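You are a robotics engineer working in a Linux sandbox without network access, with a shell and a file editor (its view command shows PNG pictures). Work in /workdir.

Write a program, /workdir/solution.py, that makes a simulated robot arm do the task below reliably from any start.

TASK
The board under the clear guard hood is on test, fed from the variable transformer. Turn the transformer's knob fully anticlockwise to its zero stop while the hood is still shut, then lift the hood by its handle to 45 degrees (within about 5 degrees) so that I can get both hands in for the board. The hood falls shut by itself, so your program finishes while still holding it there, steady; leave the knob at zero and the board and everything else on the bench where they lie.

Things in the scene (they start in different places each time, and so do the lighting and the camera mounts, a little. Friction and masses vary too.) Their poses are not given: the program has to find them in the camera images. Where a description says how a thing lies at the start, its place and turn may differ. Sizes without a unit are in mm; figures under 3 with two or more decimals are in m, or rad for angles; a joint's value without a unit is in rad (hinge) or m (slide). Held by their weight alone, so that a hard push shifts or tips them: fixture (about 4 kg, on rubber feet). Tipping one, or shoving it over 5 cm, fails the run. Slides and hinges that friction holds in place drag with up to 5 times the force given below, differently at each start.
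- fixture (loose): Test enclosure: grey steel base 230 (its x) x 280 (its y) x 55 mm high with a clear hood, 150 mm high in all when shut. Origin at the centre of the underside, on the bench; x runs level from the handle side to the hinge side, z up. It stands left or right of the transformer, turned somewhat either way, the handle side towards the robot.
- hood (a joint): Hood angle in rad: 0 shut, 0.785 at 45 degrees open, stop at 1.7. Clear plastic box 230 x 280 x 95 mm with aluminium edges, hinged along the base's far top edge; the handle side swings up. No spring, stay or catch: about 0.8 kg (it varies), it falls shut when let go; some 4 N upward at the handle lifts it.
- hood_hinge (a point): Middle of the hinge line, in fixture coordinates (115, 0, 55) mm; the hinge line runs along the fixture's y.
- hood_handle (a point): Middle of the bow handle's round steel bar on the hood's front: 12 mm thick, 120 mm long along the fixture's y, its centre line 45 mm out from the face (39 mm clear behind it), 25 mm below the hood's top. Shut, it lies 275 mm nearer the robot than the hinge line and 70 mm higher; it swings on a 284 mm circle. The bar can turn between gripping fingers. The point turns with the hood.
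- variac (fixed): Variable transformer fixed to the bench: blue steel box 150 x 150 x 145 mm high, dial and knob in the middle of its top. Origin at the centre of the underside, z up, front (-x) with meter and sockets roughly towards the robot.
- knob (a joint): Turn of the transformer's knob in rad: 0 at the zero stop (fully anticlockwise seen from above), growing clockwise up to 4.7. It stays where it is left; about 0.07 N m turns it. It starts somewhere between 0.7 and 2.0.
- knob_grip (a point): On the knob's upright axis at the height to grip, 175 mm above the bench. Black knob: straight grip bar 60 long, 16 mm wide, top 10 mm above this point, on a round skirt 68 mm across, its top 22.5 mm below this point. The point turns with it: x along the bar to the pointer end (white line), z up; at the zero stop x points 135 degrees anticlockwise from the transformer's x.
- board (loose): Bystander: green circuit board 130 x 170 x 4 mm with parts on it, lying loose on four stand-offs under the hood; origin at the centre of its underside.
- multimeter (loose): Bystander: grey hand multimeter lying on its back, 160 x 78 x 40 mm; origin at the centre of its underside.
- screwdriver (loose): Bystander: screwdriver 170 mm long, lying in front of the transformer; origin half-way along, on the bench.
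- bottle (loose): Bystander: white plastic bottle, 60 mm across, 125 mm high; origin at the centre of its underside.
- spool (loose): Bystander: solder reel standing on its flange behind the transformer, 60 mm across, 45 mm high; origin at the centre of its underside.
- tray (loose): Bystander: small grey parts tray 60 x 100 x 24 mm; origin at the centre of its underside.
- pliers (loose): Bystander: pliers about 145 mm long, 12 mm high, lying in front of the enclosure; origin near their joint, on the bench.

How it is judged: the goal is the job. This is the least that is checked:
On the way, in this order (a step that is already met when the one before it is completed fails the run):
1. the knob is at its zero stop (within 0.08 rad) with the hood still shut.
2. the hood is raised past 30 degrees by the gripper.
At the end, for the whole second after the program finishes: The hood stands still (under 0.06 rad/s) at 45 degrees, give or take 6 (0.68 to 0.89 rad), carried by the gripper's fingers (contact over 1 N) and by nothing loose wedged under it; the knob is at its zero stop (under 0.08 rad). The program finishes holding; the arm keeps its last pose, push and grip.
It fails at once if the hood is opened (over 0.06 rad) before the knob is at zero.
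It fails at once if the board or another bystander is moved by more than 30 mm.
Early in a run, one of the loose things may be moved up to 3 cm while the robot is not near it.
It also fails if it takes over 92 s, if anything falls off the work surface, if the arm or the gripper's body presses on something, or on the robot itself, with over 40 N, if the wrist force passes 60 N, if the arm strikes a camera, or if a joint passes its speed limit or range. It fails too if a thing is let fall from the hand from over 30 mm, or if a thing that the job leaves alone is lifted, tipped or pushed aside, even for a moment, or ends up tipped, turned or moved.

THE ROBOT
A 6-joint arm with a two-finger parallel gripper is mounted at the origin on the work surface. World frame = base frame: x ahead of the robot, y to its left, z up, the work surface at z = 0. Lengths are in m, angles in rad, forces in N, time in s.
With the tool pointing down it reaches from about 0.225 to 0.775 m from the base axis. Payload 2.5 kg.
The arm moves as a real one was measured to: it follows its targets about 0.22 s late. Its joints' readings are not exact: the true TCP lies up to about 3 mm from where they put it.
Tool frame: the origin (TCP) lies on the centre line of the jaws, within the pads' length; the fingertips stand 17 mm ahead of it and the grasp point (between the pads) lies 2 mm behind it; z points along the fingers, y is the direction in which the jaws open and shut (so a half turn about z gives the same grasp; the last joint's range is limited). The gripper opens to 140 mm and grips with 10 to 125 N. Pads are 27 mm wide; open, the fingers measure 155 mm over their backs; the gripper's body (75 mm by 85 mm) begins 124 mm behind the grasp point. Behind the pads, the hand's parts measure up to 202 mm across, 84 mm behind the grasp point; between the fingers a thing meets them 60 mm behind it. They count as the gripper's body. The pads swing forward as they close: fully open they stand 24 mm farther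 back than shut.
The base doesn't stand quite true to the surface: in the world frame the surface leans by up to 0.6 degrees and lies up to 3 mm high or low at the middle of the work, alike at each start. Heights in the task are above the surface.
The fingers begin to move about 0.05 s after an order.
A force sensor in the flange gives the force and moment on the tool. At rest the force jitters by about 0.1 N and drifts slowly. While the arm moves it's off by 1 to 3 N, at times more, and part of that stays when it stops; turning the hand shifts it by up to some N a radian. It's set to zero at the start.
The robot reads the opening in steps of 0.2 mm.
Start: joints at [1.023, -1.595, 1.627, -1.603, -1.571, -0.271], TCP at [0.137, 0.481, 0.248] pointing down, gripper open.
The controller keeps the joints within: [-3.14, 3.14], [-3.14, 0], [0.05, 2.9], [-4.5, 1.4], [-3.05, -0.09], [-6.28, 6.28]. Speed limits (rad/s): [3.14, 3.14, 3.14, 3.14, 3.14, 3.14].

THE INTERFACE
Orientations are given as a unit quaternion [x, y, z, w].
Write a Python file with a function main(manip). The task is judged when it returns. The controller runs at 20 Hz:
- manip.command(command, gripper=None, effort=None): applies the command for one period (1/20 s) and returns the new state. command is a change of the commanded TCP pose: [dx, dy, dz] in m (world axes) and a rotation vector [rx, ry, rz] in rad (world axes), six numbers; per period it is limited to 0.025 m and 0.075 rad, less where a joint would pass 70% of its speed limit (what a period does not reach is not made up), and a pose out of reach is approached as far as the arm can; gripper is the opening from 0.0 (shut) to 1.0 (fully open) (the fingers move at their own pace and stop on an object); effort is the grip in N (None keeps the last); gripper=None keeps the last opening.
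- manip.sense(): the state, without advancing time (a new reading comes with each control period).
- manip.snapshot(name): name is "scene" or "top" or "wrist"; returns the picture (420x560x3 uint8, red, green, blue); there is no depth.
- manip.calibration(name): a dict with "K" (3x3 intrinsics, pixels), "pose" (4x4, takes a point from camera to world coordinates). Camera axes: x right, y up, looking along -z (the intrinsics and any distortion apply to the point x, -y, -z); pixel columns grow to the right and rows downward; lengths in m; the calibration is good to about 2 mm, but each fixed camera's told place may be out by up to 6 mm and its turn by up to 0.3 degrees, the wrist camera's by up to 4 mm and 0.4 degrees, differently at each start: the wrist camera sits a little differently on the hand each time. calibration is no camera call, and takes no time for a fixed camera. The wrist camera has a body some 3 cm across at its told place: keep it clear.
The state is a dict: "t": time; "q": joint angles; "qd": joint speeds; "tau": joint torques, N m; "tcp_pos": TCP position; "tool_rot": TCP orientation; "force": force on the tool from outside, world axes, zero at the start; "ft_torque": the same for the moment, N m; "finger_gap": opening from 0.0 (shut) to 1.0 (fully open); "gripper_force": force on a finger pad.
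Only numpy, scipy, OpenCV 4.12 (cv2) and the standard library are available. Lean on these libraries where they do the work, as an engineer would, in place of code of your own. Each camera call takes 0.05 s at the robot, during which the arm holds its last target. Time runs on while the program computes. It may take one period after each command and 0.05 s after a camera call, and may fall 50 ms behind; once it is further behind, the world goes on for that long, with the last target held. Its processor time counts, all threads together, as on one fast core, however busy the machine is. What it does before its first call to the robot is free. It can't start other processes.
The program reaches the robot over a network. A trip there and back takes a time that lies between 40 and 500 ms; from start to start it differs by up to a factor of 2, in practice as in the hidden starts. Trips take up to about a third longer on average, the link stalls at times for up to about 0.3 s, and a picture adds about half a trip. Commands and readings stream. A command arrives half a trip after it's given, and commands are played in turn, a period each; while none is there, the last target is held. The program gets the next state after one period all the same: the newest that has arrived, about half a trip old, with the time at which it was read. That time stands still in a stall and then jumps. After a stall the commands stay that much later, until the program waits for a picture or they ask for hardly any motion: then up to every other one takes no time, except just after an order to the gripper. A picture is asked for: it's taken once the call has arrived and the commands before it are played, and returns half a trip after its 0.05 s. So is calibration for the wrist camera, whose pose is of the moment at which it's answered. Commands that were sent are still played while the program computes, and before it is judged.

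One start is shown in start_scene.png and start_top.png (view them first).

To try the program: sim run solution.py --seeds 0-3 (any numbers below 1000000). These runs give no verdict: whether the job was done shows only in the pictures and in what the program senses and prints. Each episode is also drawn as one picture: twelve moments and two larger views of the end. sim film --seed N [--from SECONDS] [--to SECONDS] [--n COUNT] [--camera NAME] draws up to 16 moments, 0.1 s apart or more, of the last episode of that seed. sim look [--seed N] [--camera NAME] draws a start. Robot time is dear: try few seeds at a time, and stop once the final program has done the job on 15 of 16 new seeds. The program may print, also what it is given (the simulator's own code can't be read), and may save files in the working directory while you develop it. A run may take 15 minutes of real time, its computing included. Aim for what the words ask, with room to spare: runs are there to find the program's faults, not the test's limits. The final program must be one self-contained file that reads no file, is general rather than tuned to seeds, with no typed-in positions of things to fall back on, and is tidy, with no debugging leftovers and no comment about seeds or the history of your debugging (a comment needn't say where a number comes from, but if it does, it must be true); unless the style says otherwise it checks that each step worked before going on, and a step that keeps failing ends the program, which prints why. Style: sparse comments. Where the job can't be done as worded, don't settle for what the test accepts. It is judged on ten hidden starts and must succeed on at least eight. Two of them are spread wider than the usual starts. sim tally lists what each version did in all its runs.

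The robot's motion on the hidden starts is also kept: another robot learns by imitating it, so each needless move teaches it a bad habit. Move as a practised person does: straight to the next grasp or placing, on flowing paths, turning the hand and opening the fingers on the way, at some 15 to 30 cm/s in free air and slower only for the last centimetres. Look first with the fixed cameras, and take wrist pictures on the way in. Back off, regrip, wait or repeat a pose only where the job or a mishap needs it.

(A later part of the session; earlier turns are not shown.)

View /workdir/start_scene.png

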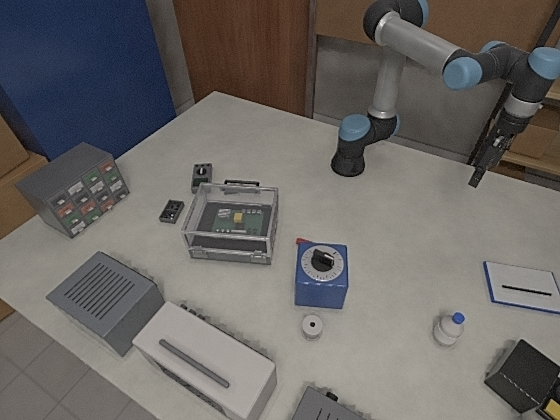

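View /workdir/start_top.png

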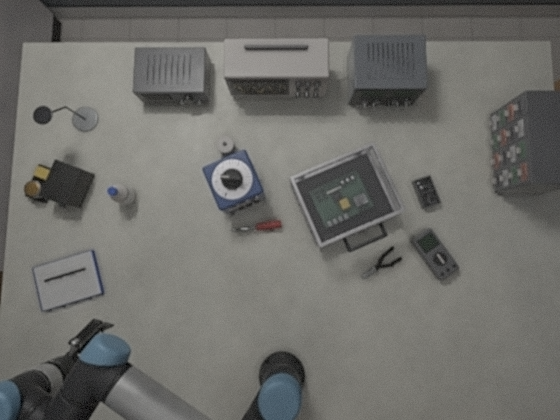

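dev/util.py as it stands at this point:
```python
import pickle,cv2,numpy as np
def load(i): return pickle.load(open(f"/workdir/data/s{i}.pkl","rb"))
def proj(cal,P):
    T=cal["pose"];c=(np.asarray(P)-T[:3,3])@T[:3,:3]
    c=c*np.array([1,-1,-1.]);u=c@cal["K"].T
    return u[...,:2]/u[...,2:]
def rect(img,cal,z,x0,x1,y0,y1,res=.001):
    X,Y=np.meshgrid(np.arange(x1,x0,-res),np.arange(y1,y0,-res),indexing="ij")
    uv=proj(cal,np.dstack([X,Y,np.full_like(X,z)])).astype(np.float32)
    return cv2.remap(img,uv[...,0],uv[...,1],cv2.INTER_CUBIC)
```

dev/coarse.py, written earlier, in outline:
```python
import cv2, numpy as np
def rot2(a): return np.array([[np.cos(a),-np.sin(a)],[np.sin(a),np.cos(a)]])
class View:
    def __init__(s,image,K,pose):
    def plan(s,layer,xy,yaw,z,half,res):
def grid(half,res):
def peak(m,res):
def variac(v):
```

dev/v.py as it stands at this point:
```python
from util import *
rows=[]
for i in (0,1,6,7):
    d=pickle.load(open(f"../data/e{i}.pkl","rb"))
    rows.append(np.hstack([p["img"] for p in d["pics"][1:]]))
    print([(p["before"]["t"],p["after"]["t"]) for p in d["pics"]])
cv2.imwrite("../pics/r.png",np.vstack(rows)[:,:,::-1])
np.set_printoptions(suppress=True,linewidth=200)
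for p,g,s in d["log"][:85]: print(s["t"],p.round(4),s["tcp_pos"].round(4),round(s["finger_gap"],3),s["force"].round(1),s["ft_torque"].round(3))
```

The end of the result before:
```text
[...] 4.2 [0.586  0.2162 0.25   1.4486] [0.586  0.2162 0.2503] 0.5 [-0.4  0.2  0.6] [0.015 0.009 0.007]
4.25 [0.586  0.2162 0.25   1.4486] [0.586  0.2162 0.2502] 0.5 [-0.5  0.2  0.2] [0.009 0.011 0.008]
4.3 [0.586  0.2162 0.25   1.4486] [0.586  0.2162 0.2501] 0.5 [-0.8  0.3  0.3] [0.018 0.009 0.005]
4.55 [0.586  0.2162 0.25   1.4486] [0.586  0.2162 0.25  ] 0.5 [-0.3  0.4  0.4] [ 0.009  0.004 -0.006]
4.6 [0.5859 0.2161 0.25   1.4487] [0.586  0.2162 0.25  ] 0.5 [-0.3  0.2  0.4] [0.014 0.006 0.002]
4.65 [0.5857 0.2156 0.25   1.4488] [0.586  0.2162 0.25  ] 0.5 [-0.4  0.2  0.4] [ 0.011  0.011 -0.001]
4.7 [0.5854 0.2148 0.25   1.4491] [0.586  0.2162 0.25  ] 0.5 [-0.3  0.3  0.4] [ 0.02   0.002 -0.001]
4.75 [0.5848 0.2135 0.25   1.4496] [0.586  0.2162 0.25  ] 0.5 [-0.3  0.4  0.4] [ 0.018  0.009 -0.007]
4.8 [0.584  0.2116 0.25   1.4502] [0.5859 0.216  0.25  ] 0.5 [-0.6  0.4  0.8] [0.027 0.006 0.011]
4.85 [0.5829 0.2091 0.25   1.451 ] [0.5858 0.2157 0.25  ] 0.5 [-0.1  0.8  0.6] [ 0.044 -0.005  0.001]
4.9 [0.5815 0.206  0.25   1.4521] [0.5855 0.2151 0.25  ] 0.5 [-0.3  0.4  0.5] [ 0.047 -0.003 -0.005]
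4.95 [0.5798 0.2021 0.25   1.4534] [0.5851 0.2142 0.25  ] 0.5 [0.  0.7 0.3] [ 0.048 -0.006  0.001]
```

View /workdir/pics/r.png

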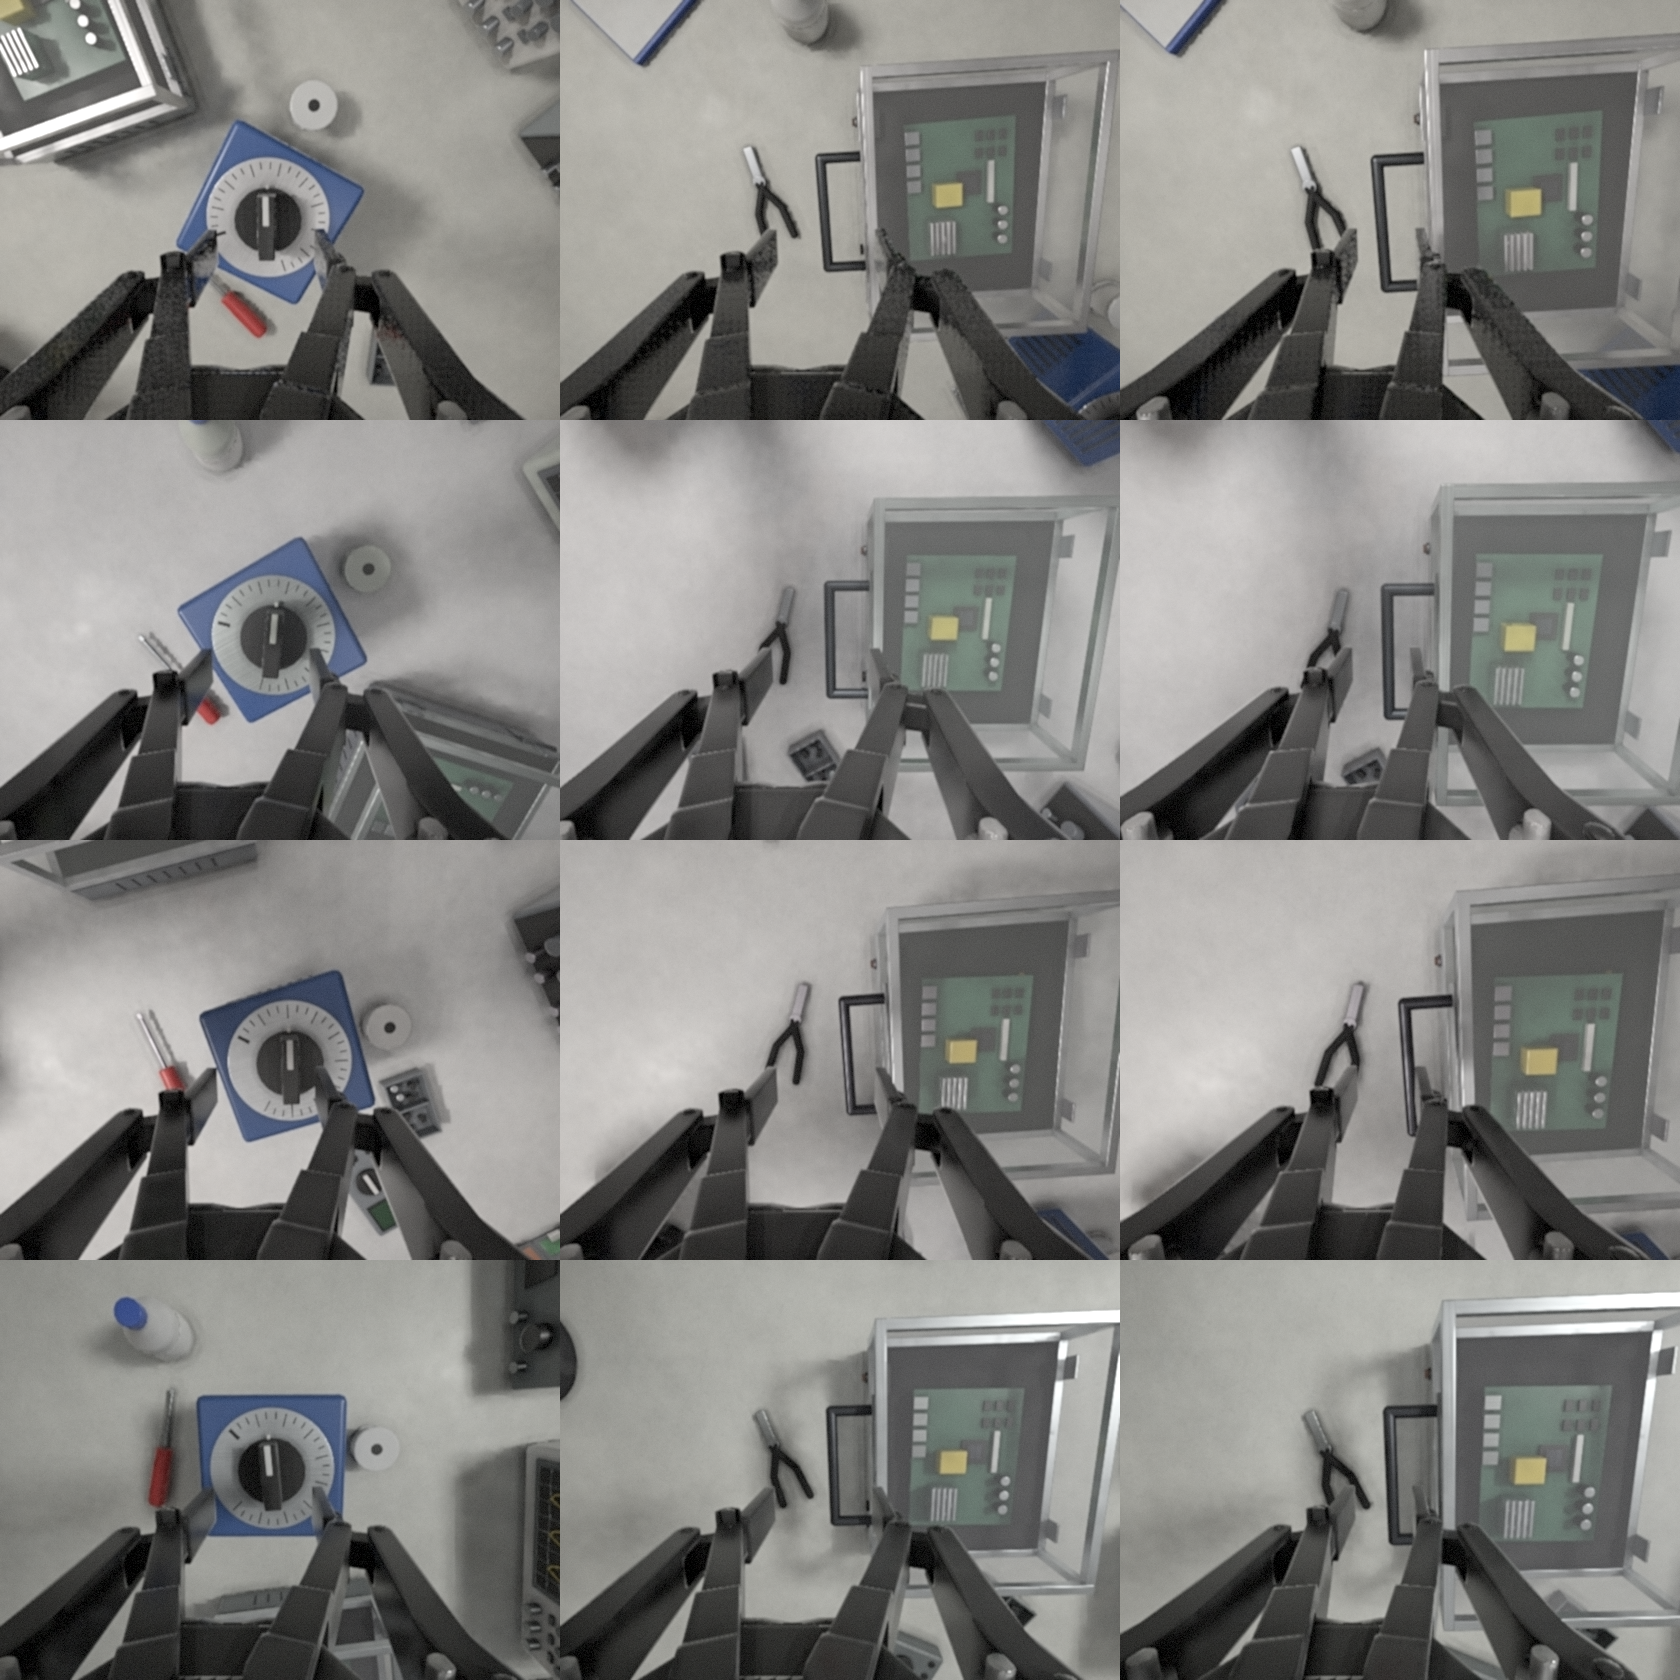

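```bash
cd /workdir/dev; cat > v.py <<'E'
from util import *
from coarse import *
from scipy.spatial.transform import Rotation as R
np.set_printoptions(suppress=True,linewidth=200,precision=4)
def T(s):
    t=np.eye(4);t[:3,:3]=R.from_quat(s["tool_rot"]).as_matrix();t[:3,3]=s["tcp_pos"];return t
rows=[]
for i in (0,6):
    d=pickle.load(open(f"../data/e{i}.pkl","rb"))
    X=np.linalg.inv(T(d["state"]))@d["wrist_cal"]["pose"];print(X)
    for p in d["pics"][1:]: print((np.linalg.inv(T(p["after"]))@p["cal"]["pose"])[:3,3])
    cal=dict(K=d["wrist_cal"]["K"],pose=X)
    im=cv2.resize(d["wrist"][215:315,80:440],None,fx=4,fy=4,interpolation=cv2.INTER_CUBIC)
    P=np.array([[x,y,z] for x in(-.0135,.0135) for y in (-.07,.07,-.0775,.0775) for z in(-.007,-.04)])
    for u in proj(cal,P): cv2.circle(im,tuple(int(v) for v in (u-[80,215]+.5)*4),2,(255,0,0),-1)
    rows.append(im)
    p=d["pics"][1];v=View(p["img"],p["cal"]["K"],p["cal"]["pose"])
    kxy,vy,ka,hxy,fy=d["coarse"]
    a=v.plan(p["img"],kxy,vy,.145,(.09,.09),.00025)[:720,:720]
    p=d["pics"][3];v=View(p["img"],p["cal"]["K"],p["cal"]["pose"])
    b=v.plan(p["img"],hxy,fy,.125,(.09,.09),.00025)[:720,:720]
    rows.append(np.hstack([a,b]))
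cv2.imwrite("../pics/r.png",np.vstack(rows)[:,:,::-1])
E
python3 v.py
```

View /workdir/pics/r.png

```text
[[-0.0005  0.9776  0.2106  0.071 ]
 [ 1.      0.0006 -0.0001  0.0148]
 [-0.0002  0.2106 -0.9776 -0.2074]
 [ 0.      0.      0.      1.    ]]
[ 0.071   0.0148 -0.2074]
[ 0.071   0.0148 -0.2074]
[ 0.071   0.0148 -0.2074]
[[-0.0005  0.9776  0.2106  0.071 ]
 [ 1.      0.0006 -0.0001  0.0148]
 [-0.0002  0.2106 -0.9776 -0.2074]
 [ 0.      0.      0.      1.    ]]
[ 0.071   0.0148 -0.2074]
[ 0.071   0.0148 -0.2074]
[ 0.071   0.0148 -0.2074]
```

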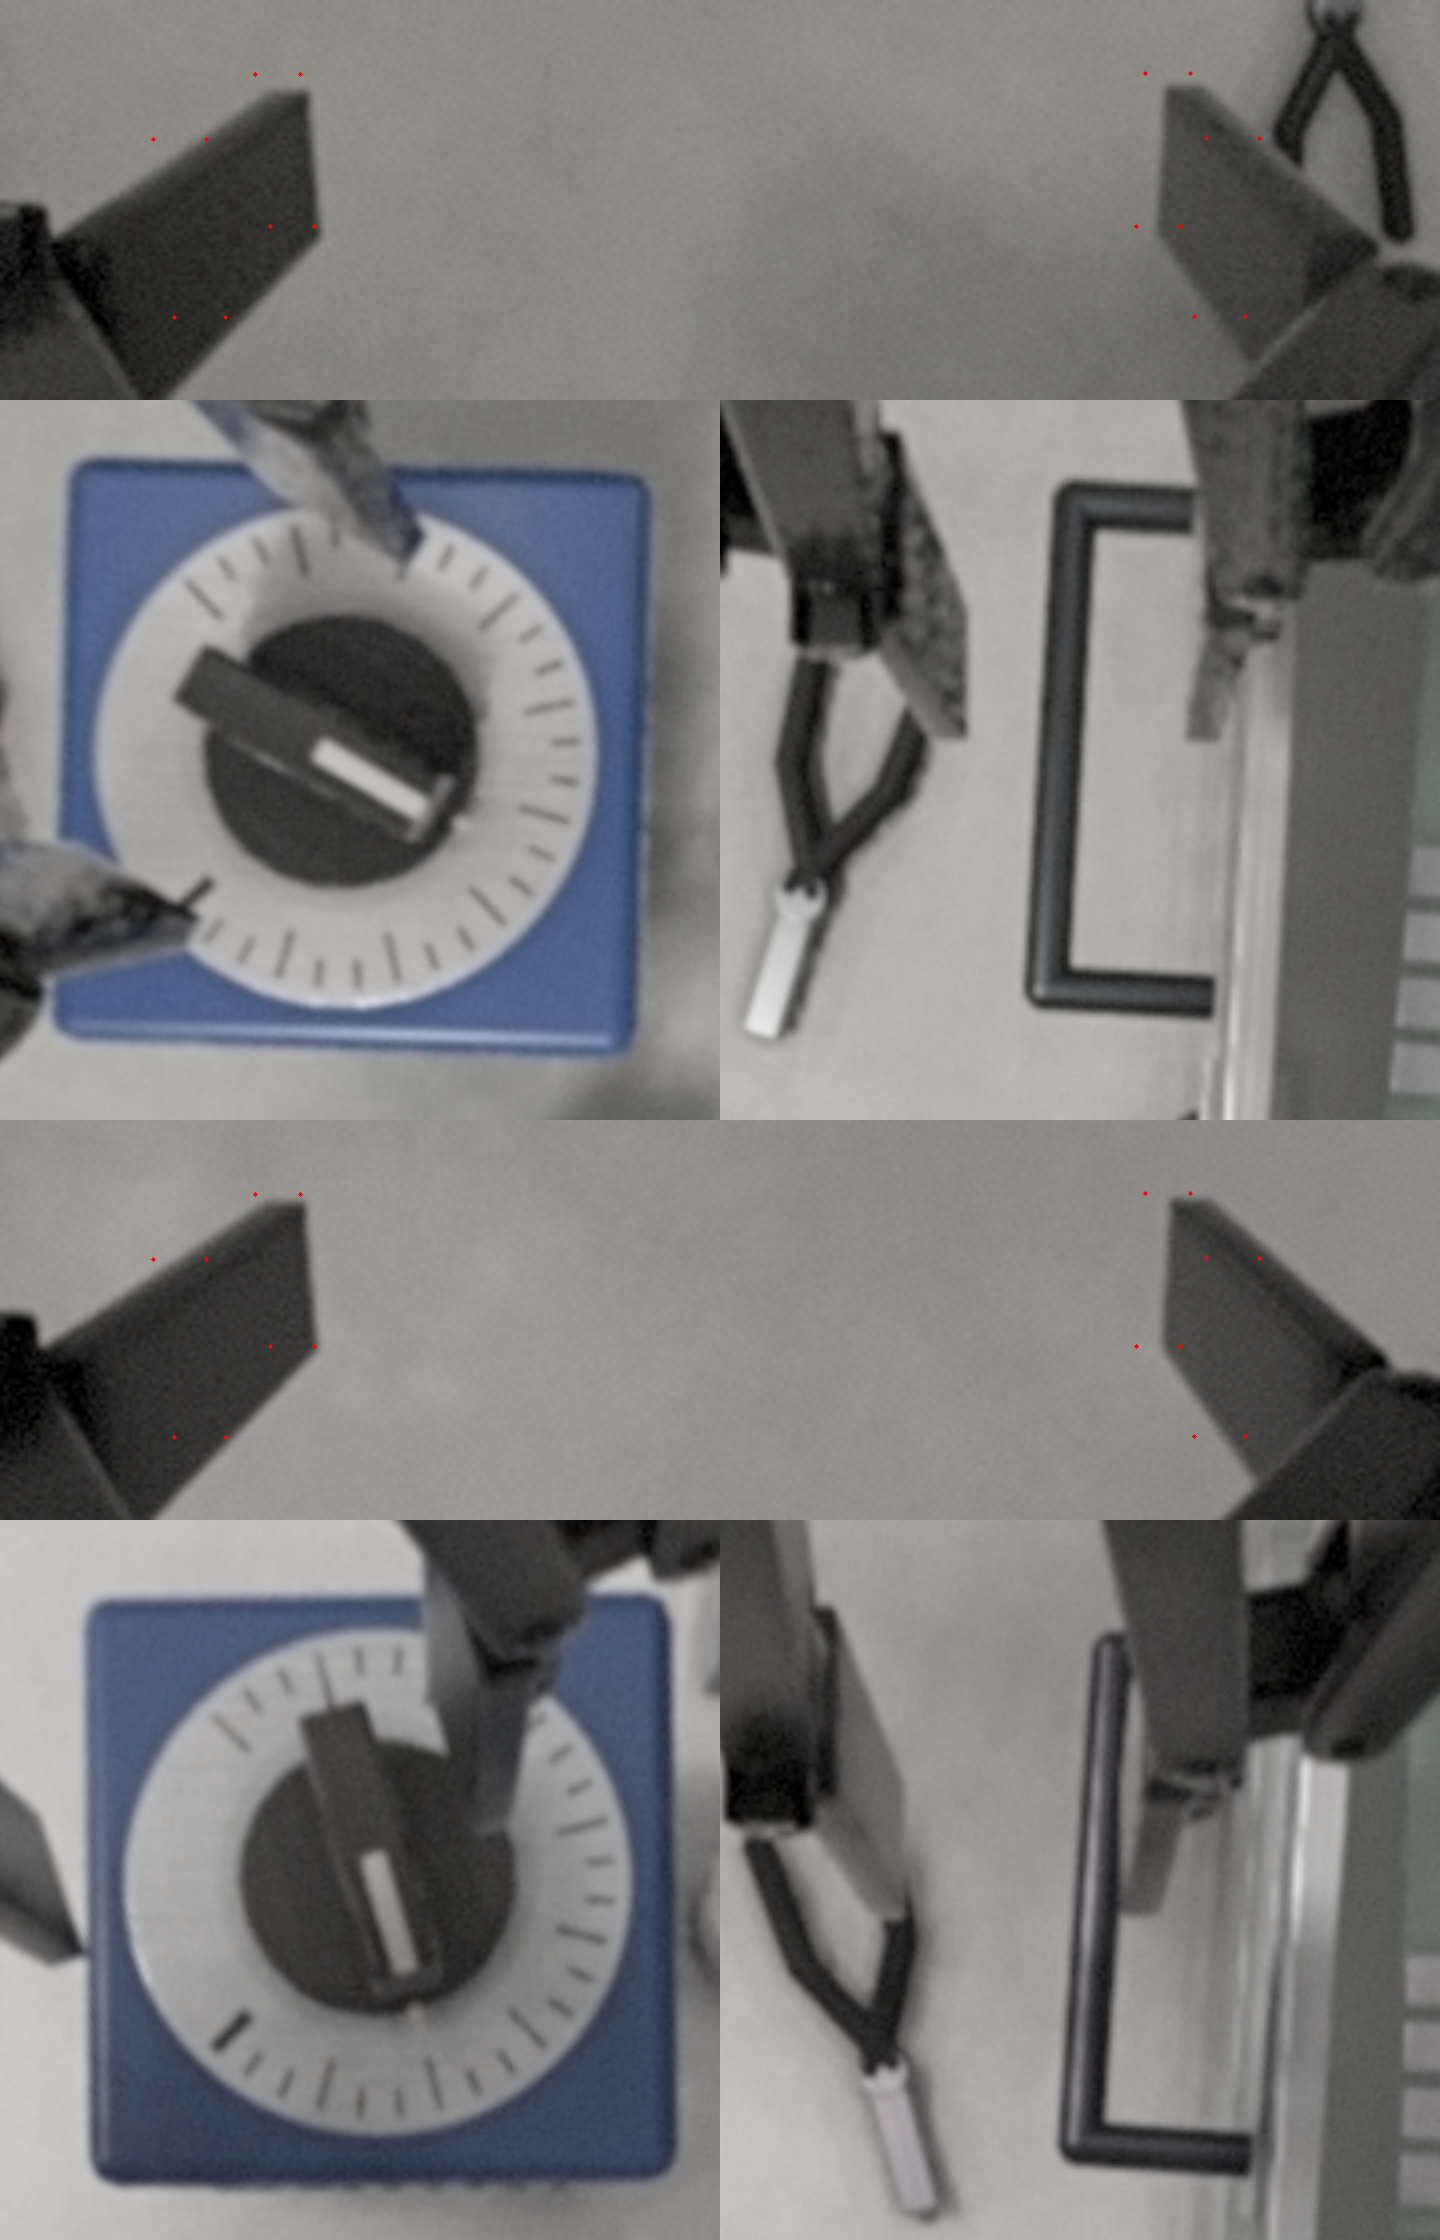

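```bash
cd /workdir/dev; cat > vis.py <<'E'
import cv2
import numpy as np
from scipy.optimize import least_squares
from scipy.spatial.transform import Rotation

# Geometry, in m above the bench or from the thing's own origin.
BOX_TOP, BOX_HALF, DIAL_RADIUS = 0.145, 0.075, 0.0625
KNOB_TOP, ZERO_MARK = 0.185, np.radians(135)
BOARD_Z, BAR_Z, BAR_RADIUS, BAR_HALF = 0.075, 0.125, 0.006, 0.060
BAR_FROM_CENTRE, BAR_FROM_HINGE, BAR_OVER_HINGE = 0.160, 0.275, 0.070
PAD_HALF_WIDTH, OPEN_TIP_Z, STROKE = 0.0135, -0.007, 0.140
WORK_CENTRE, WORK_HALF = np.array([0.5, 0.0]), (0.42, 0.65)


class Failure(Exception):
    pass


def rot2(a):
    return np.array([[np.cos(a), -np.sin(a)], [np.sin(a), np.cos(a)]])


def heading(a):
    return np.array([np.cos(a), np.sin(a)])


def wrap(a):
    return (a + np.pi) % (2 * np.pi) - np.pi


def place(points, xy, yaw, dz=0.0):
    return np.concatenate([points[..., :2] @ rot2(yaw).T + xy, points[..., 2:] + dz], axis=-1)


def grid(half, res):
    nx, ny = np.round(np.array(half) / res).astype(int)
    return np.meshgrid(np.arange(-nx, nx + 1) * res, np.arange(-ny, ny + 1) * res)


def peak(scores, res):
    """Best score of a map, and its offset from the map's middle."""
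    _, best, _, at = cv2.minMaxLoc(scores)
    return best, (np.array(at) - (np.array(scores.shape[::-1]) - 1) / 2) * res


def pieces(points):
    return np.stack([points[:-1], points[1:]], axis=1)


def line(a, b, count):
    return pieces(np.linspace(a, b, count + 1))


class View:
    """A picture with its camera model."""

    def __init__(self, image, K, pose):
        self.P = K @ np.diag([1.0, -1.0, -1.0]) @ np.linalg.inv(pose)[:3]
        r, g, b = cv2.split(image.astype(np.float32))
        total = r + g + b + 30
        self.light, self.red = np.log(total), np.log(r + 10)
        self.blue, self.green = (b - r) / total, (g - np.maximum(r, b)) / total
        self.grey = total / total.mean()

    def project(self, points):
        h = points @ self.P[:, :3].T + self.P[:, 3]
        return h[..., :2] / h[..., 2:]

    def plan(self, layer, xy, yaw, z, half, res):
        """The level plane at height z round xy; columns run along yaw."""
        n = np.round(np.array(half) / res).astype(int)
        to_world = np.zeros((4, 3))
        to_world[:2, :2] = rot2(yaw) * res
        to_world[:, 2] = *(xy - rot2(yaw) @ (n * res)), z, 1
        return cv2.warpPerspective(layer, self.P @ to_world, tuple(map(int, 2 * n + 1)),
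                                   flags=cv2.INTER_LINEAR | cv2.WARP_INVERSE_MAP,
                                   borderMode=cv2.BORDER_REPLICATE)

    def fit(self, layer, outline, start, spread, reaches):
        """Fit outline(params), short 3D pieces with the brighter side on their right in the
        picture, to the edges. Returns the params and the share of pieces that lie on an edge."""
        start = params = np.array(start, float)
        for reach in reaches:
            ends = self.project(outline(params))
            middle, along = ends.mean(1), ends[:, 1] - ends[:, 0]
            normal = along @ [[0, 1], [-1, 0]] / np.linalg.norm(along, axis=1, keepdims=True)
            steps = np.arange(-reach - 1, reach + 1.01, 0.25)
            at = (middle[:, None] + steps[:, None] * normal[:, None]).astype(np.float32)
            profile = cv2.remap(layer, at, None, cv2.INTER_CUBIC, borderMode=cv2.BORDER_REPLICATE)
            slope = profile[:, 8:] - profile[:, :-8]
            shift = steps[4:-4][slope.argmax(1)]
            seen = (slope.max(1) > 0.08) & (abs(shift) < reach)
            edge = middle + shift[:, None] * normal

            def misfit(p):
                off = ((self.project(outline(p).mean(1)) - edge) * normal).sum(1)
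                return np.r_[off[seen], 0.5 * (p - start) / spread]

            result = least_squares(misfit, params, loss="cauchy", f_scale=0.6, x_scale=spread,
                                   max_nfev=12, xtol=1e-4, ftol=1e-3)
            params = result.x
        self.last = edge, seen, result.fun
        return params, np.sum(abs(result.fun[:seen.sum()]) < 1.0) / len(seen)


def pad_outline(gap=STROKE/2, w=PAD_HALF_WIDTH, th=0.0065):
    parts = []
    for side in (1, -1):
        y, z = side * gap, OPEN_TIP_Z
        yo = y + side * th
        edges = np.concatenate([line([w, yo, z - 0.03], [w, yo, z - 0.004], 10),
                                line([w, yo-side*.001, z], [w, y+side*.001, z], 4),
                                line([w - 0.002, y, z], [0.002 - w, y, z], 14),
                                line([-w, y, z - 0.003], [-w, y, z - 0.03], 10)])
        parts.append(edges if side > 0 else edges[:, ::-1])
    return np.concatenate(parts)
E
cat > t1.py <<'E'
from util import *
from vis import *
import time
np.set_printoptions(suppress=True,linewidth=200,precision=2)
def T(s):
    t=np.eye(4);t[:3,:3]=Rotation.from_quat(s["tool_rot"]).as_matrix();t[:3,3]=s["tcp_pos"];return t
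ims=[];A=[]
for i in range(12):
    d=load(i);X=np.linalg.inv(T(d["state"]))@d["wrist_cal"]["pose"]
    v=View(d["wrist"],d["wrist_cal"]["K"],X);t=time.time()
    o=pad_outline()
    p,q=v.fit(v.grey,lambda p:o-p,[0,0,0],np.full(3,.01),(12,4,2))
    p2,q2=v.fit(v.grey,lambda p:place(pad_outline(*p[4:]),-p[:2],p[3],-p[2]),[*p,0,.07,.0135,.0065],np.array([.01,.01,.01,.1,.01,.01,.01]),(4,2));A.append(p2)
    print(p*1000,round(q,2),p2*1000,round(q2,2),round(time.time()-t,3))
print(np.mean(A,0)*1000,np.std(A,0)*1000)
E
python3 t1.py
```

```text
[ 1.96 -2.51  3.79] 0.67 [ 0.79 -2.42  3.35 -6.5  70.16 12.64  5.9 ] 0.99 0.031
[0.89 0.99 3.25] 0.76 [ 0.21  1.13  2.99 -3.37 70.06 12.68  6.4 ] 1.0 0.021
[ 2.26 -2.45  1.82] 0.74 [ 1.48 -2.37  1.51  2.06 70.08 12.61  6.41] 1.0 0.019
[-0.87 -1.48  4.73] 0.72 [-1.62 -1.5   4.44 -2.78 70.08 12.72  6.08] 1.0 0.02
[-1.48 -1.76 -0.19] 0.72 [-2.48 -1.69 -0.55 -5.77 70.13 12.6   6.12] 1.0 0.023
[-3.53 -2.62  1.13] 0.74 [-4.4  -2.57  0.8   0.51 70.09 12.67  6.02] 0.99 0.025
[-0.31 -2.79  5.55] 0.74 [-1.09 -2.71  5.25 -3.27 70.09 12.67  6.33] 1.0 0.044
[-0.41 -0.73  3.81] 0.72 [-1.07 -0.66  3.58 -4.07 70.1  12.72  6.35] 1.0 0.022
[ 0.28 -0.5   3.55] 0.74 [-0.54 -0.44  3.26  2.79 70.08 12.74  6.1 ] 1.0 0.025
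[-0.89 -3.4   3.2 ] 0.79 [-1.61 -3.27  2.92 -1.4  70.08 12.78  6.15] 1.0 0.027
[1.49 0.99 0.68] 0.71 [ 0.73  1.09  0.39 -4.24 70.09 12.57  6.24] 0.99 0.022
[ 2.34 -3.3   1.02] 0.75 [ 1.6  -3.24  0.72  2.38 70.09 12.59  6.44] 1.0 0.02
[-0.66 -1.55  2.39 -1.97 70.1  12.66  6.21] [1.68 1.47 1.7  3.07 0.03 0.06 0.17]
```

```bash
cd /workdir/dev; sed '/^def pad_outline/,$d' vis.py > ../solution.py; cat >> ../solution.py <<'E'
def pad_outline():
    """The open pads' outline in the tool frame, as slim as blur makes them look."""
    w, z = PAD_HALF_WIDTH - BLUR, OPEN_TIP_Z
    parts = []
    for side in (1, -1):
        face, back = side * (STROKE / 2 + BLUR), side * (STROKE / 2 + 0.007)
        edges = np.concatenate([line([w, back, z - 0.03], [w, back, z - 0.004], 10),
                                line([w, back - side * 0.001, z], [w, face + side * 0.001, z], 4),
                                line([w - 0.002, face, z], [0.002 - w, face, z], 14),
                                line([-w, face, z - 0.003], [-w, face, z - 0.03], 10)])
        parts.append(edges if side > 0 else edges[:, ::-1])
    return np.concatenate(parts)


def true_mount(image, K, mount):
    """Correct the wrist camera's told place on the hand from where it sees the open pads."""
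    view, pads = View(image, K, mount), pad_outline()
    shift, share = view.fit(view.grey, lambda p: pads - p, np.zeros(3), np.full(3, 0.01), (12, 4, 2))
    mount = mount.copy()
    if share > 0.6:
        mount[:3, 3] += shift
    else:
        print("The pads are not clear in the wrist picture; using the camera's told place.")
    return mount


def find_transformer(view):
    """Rough knob axis and box yaw: a blue square round a dial that is not blue."""
    blue = np.clip(view.blue / 0.12, 0, 1)
    radius = np.hypot(*grid((0.1, 0.1), 0.004))
    ring, disc = (radius > 0.064) & (radius < 0.084), radius < 0.056
    pattern = (ring / ring.sum() - disc / disc.sum()).astype(np.float32)
    bench = view.plan(blue, WORK_CENTRE, 0, BOX_TOP, WORK_HALF, 0.004)
    rough = WORK_CENTRE + peak(cv2.matchTemplate(bench, pattern, cv2.TM_CCORR), 0.004)[1]

    x, y = grid((0.09, 0.09), 0.002)
    top = (np.hypot(x, y) > DIAL_RADIUS) & (np.maximum(abs(x), abs(y)) < BOX_HALF)
    found = []
    for yaw in np.radians(np.arange(-45, 45, 2)):
        patch = view.plan(blue, rough, yaw, BOX_TOP, (0.104, 0.104), 0.002)
        score, offset = peak(cv2.matchTemplate(patch, top.astype(np.float32), cv2.TM_CCOEFF_NORMED), 0.002)
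        found.append((score, rough + rot2(yaw) @ offset, yaw))
    score, xy, yaw = max(found, key=lambda f: f[0])
    if score < 0.55:
        raise Failure("the transformer is not to be seen")
    return xy, yaw


def find_pointer(view, xy, angles, dz=0.0):
    """Which of the angles has the white line along it."""
    brightness = [view.plan(view.light, xy + 0.016 * heading(a), a, KNOB_TOP + dz, (0.008, 0.002), 0.002).mean()
                  for a in angles]
    return angles[np.argmax(brightness)]


def fit_transformer(view, xy, yaw):
    """Knob axis, box yaw and height error from a close view of the dial and the box's top."""
    around = np.linspace(0, 2 * np.pi, 73)
    dial = pieces(np.c_[DIAL_RADIUS * heading(-around).T, np.full(73, BOX_TOP + 0.001)])

    def outline(p):
        side = line([p[4], -0.06, BOX_TOP], [p[4], 0.06, BOX_TOP], 16)
        sides = [place(side, 0, k * np.pi / 2) for k in range(4)]
        return place(np.concatenate([dial, *sides]), p[:2], p[2], p[3])

    p, share = view.fit(view.red, outline, [*xy, yaw, 0, BOX_HALF], np.array([.02, .02, .1, .01, .005]), (18, 5, 2))
    return p[:2], p[2], p[3], share


def fit_pointer(view, xy, dz, angles):
    """The angle of the white line on the knob."""
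    sides = np.concatenate([line([0.005, -0.0025, KNOB_TOP], [0.026, -0.0025, KNOB_TOP], 14)[:, ::-1],
                            line([0.005, 0.0025, KNOB_TOP], [0.026, 0.0025, KNOB_TOP], 14)])

    def outline(p):
        return place(sides * [1, p[2], 1] + [0, p[1], 0], xy, p[0], dz)

    p, share = view.fit(view.grey, outline, [find_pointer(view, xy, angles, dz), 0, 1],
                        np.array([.3, .001, .5]), (3, 2))
    return p[0], share


def find_bar(view, guess, yaws, reach):
    """Best match of the dark bow handle within reach of guess(yaw): score, bar middle, yaw."""
    res, gap, leg_x, leg_y = 0.002, 6, 11, 30
    found = []
    for yaw in yaws:
        patch = view.plan(view.light, guess(yaw), yaw, BAR_Z, (reach + 20 * res, reach + 38 * res), res)
        across_y, across_x = (np.tanh(2 * (np.minimum(np.roll(patch, gap, axis), np.roll(patch, -gap, axis)) - patch))
                              for axis in (0, 1))
        legs = np.roll(cv2.blur(across_y, (11, 1)), -leg_x, 1)
        scores = (2 * cv2.blur(across_x, (1, 51)) + np.roll(legs, leg_y, 0) + np.roll(legs, -leg_y, 0)) / 4
        score, offset = peak(scores[38:-38, 20:-20], res)
        found.append((score, guess(yaw) + rot2(yaw) @ offset, yaw))
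    return max(found, key=lambda f: f[0])


def find_handle(view):
    """Rough bar middle and enclosure yaw: the bow handle in front of the green board."""
    green = np.clip(cv2.blur(view.green, (3, 3)) / 0.03, 0, 1)
    bench = view.plan(green, WORK_CENTRE, 0, BOARD_Z, WORK_HALF, 0.004)
    board = WORK_CENTRE + peak(cv2.blur(bench, (35, 35)), 0.004)[1]
    score, xy, yaw = find_bar(view, lambda a: board - BAR_FROM_CENTRE * heading(a),
                              np.radians(np.arange(-76, 77, 2)), 0.044)
    if score < 0.3:
        raise Failure("the hood's handle is not to be seen")
    return xy, yaw


def fit_handle(view, xy, yaw):
    """Bar middle and enclosure yaw from a close view."""
    _, xy, yaw = find_bar(view, lambda a: xy, yaw + np.radians(np.arange(-12, 13, 3)), 0.05)
    r = BAR_RADIUS - BLUR
    rods = [((0, -0.05), (0, 0.05), 30), ((0.01, -BAR_HALF), (0.032, -BAR_HALF), 6), ((0.01, BAR_HALF), (0.032, BAR_HALF), 6)]
    edges = []
    for a, b, count in rods:
        right = r * rot2(-np.pi / 2) @ np.subtract(b, a) / np.hypot(*np.subtract(b, a))
        edges += [line([*(a + right), BAR_Z], [*(b + right), BAR_Z], count),
                  line([*(b - right), BAR_Z], [*(a - right), BAR_Z], count)]
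    edges = np.concatenate(edges)
    p, share = view.fit(view.grey, lambda p: place(edges, p[:2], p[2]), [*xy, yaw], np.array([.01, .01, .1]), (4, 2))
    return p[:2], p[2], share
E
sed -i 's/^WORK_CENTRE, WORK_HALF = .*/BLUR = 0.0008\n&/' ../solution.py
cat > t2.py <<'E'
import sys;sys.path.insert(0,"..")
from util import load,pickle
from solution import *
import time
np.set_printoptions(suppress=True,linewidth=200,precision=4)
def T(s):
    t=np.eye(4);t[:3,:3]=Rotation.from_quat(s["tool_rot"]).as_matrix();t[:3,3]=s["tcp_pos"];return t
def show(img,v,c):
    im=cv2.resize(img,None,fx=2,fy=2,interpolation=cv2.INTER_CUBIC) if img.shape[0]==420 else img
    e,seen,f=v.last;ok=abs(f[:seen.sum()])<1
    for u,o in zip(e[seen],ok): cv2.circle(im,tuple(int(x) for x in (u+.5)*2),1,(0,255,0) if o else (255,0,0),-1)
    return im
rows=[]
for i in (0,1,6,7):
    d=pickle.load(open(f"../data/e{i}.pkl","rb"));K=d["wrist_cal"]["K"]
    X=true_mount(d["wrist"],K,np.linalg.inv(T(d["state"]))@d["wrist_cal"]["pose"])
    v=View(d["top"],d["top_cal"]["K"],d["top_cal"]["pose"]);kxy,vy=find_transformer(v);hxy,fy=find_handle(v)
    print(i,kxy,vy,hxy,fy)
    p=d["pics"][1];t=time.time();v=View(p["img"],K,T(p["after"])@X)
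    r=fit_transformer(v,kxy,vy);a=show(p["img"],v,0);r2=fit_pointer(v,r[0],r[2],r[1]+np.radians(np.arange(-30,150,3.)));a=show(a,v,0)
    print("  ",r,r2,time.time()-t)
    row=[a[250:620,330:780]]
    for p in d["pics"][2:]:
        t=time.time();v=View(p["img"],K,T(p["after"])@X);print("  ",fit_handle(v,hxy,fy),time.time()-t);row.append(show(p["img"],v,0)[250:620,330:780])
    rows.append(np.hstack(row))
cv2.imwrite("../pics/r.png",np.vstack(rows)[:,:,::-1])
E
python3 t2.py
```

View /workdir/pics/r.png

```text
0 [ 0.6007 -0.0659] 0.33161255787892263 [0.4119 0.3288] -0.4188790204786391
   (array([ 0.5978, -0.0646]), np.float64(0.36539481454342426), np.float64(0.0010774898407456593), np.float64(0.8014705882352942)) (np.float64(0.8601061772036688), np.float64(1.0)) 0.02756190299987793
   (array([0.4029, 0.3289]), np.float64(-0.39465563705100487), np.float64(1.0)) 0.010051727294921875
   (array([0.4034, 0.3291]), np.float64(-0.3957006880318556), np.float64(0.9166666666666666)) 0.010150432586669922
1 [0.5677 0.238 ] -0.15707963267948966 [ 0.4521 -0.1911] 0.5585053606381855
   (array([0.5727, 0.2342]), np.float64(-0.1663729292578949), np.float64(0.0008427466432078625), np.float64(0.7279411764705882)) (np.float64(0.8027513662277135), np.float64(1.0)) 0.025075197219848633
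   (array([ 0.4572, -0.1994]), np.float64(0.5666033334622499), np.float64(0.9166666666666666)) 0.009614706039428711
   (array([ 0.4599, -0.2034]), np.float64(0.563722540633986), np.float64(0.7261904761904762)) 0.009762048721313477
6 [ 0.5705 -0.2136] -0.22689280275926285 [0.4435 0.2249] -0.3141592653589793
   (array([ 0.5732, -0.2117]), np.float64(-0.24206645728869564), np.float64(0.0011769493333534183), np.float64(0.7867647058823529)) (np.float64(1.054158251532663), np.float64(1.0)) 0.025599956512451172
   (array([0.4466, 0.2286]), np.float64(-0.3147919070929255), np.float64(0.9285714285714286)) 0.00831294059753418
   (array([0.4468, 0.229 ]), np.float64(-0.32372037541662346), np.float64(0.8452380952380952)) 0.009542465209960938
7 [0.586  0.2162] -0.12217304763960307 [ 0.4284 -0.1416] 0.03490658503988659
   (array([0.5901, 0.2221]), np.float64(-0.12367600172634706), np.float64(0.0011689357646414112), np.float64(0.8088235294117647)) (np.float64(1.5384473316730516), np.float64(1.0)) 0.02508544921875
   (array([ 0.4319, -0.14  ]), np.float64(0.02808250324085083), np.float64(1.0)) 0.008707761764526367
   (array([ 0.4319, -0.1407]), np.float64(0.028671478768231104), np.float64(0.75)) 0.011249303817749023
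```

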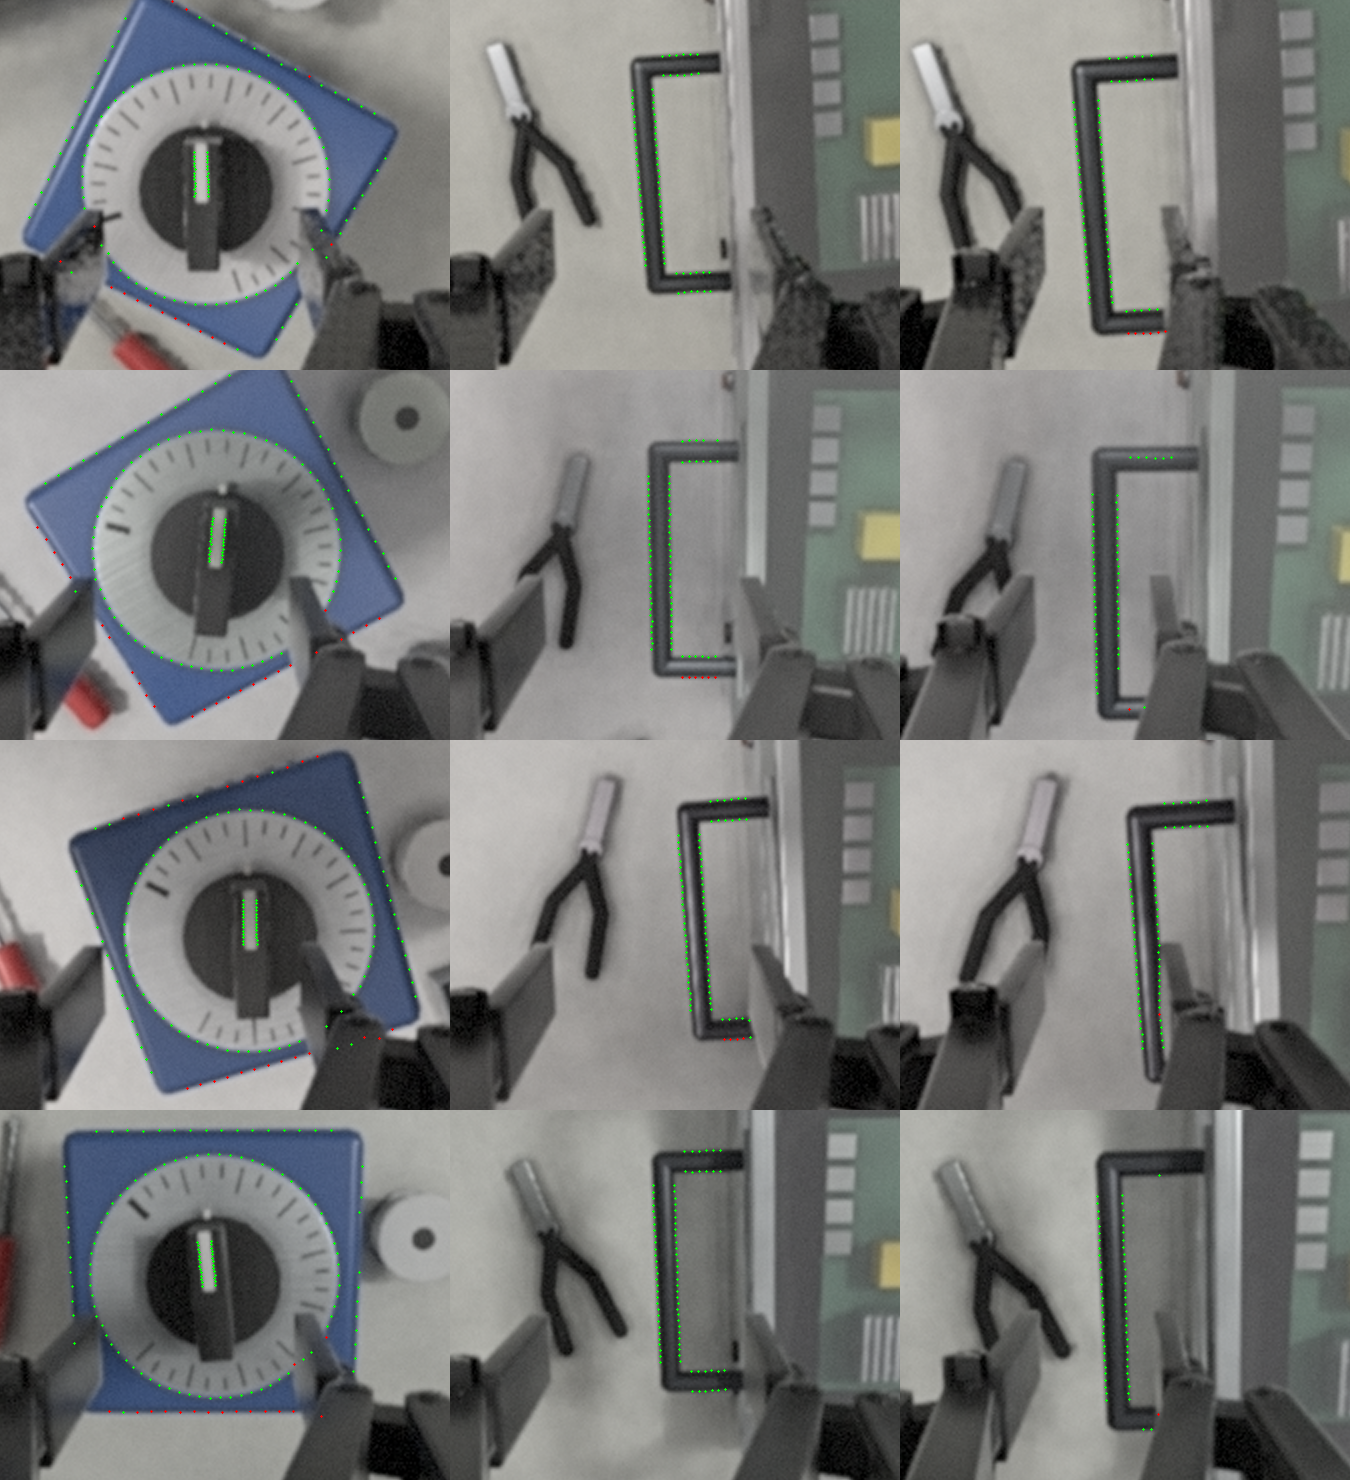

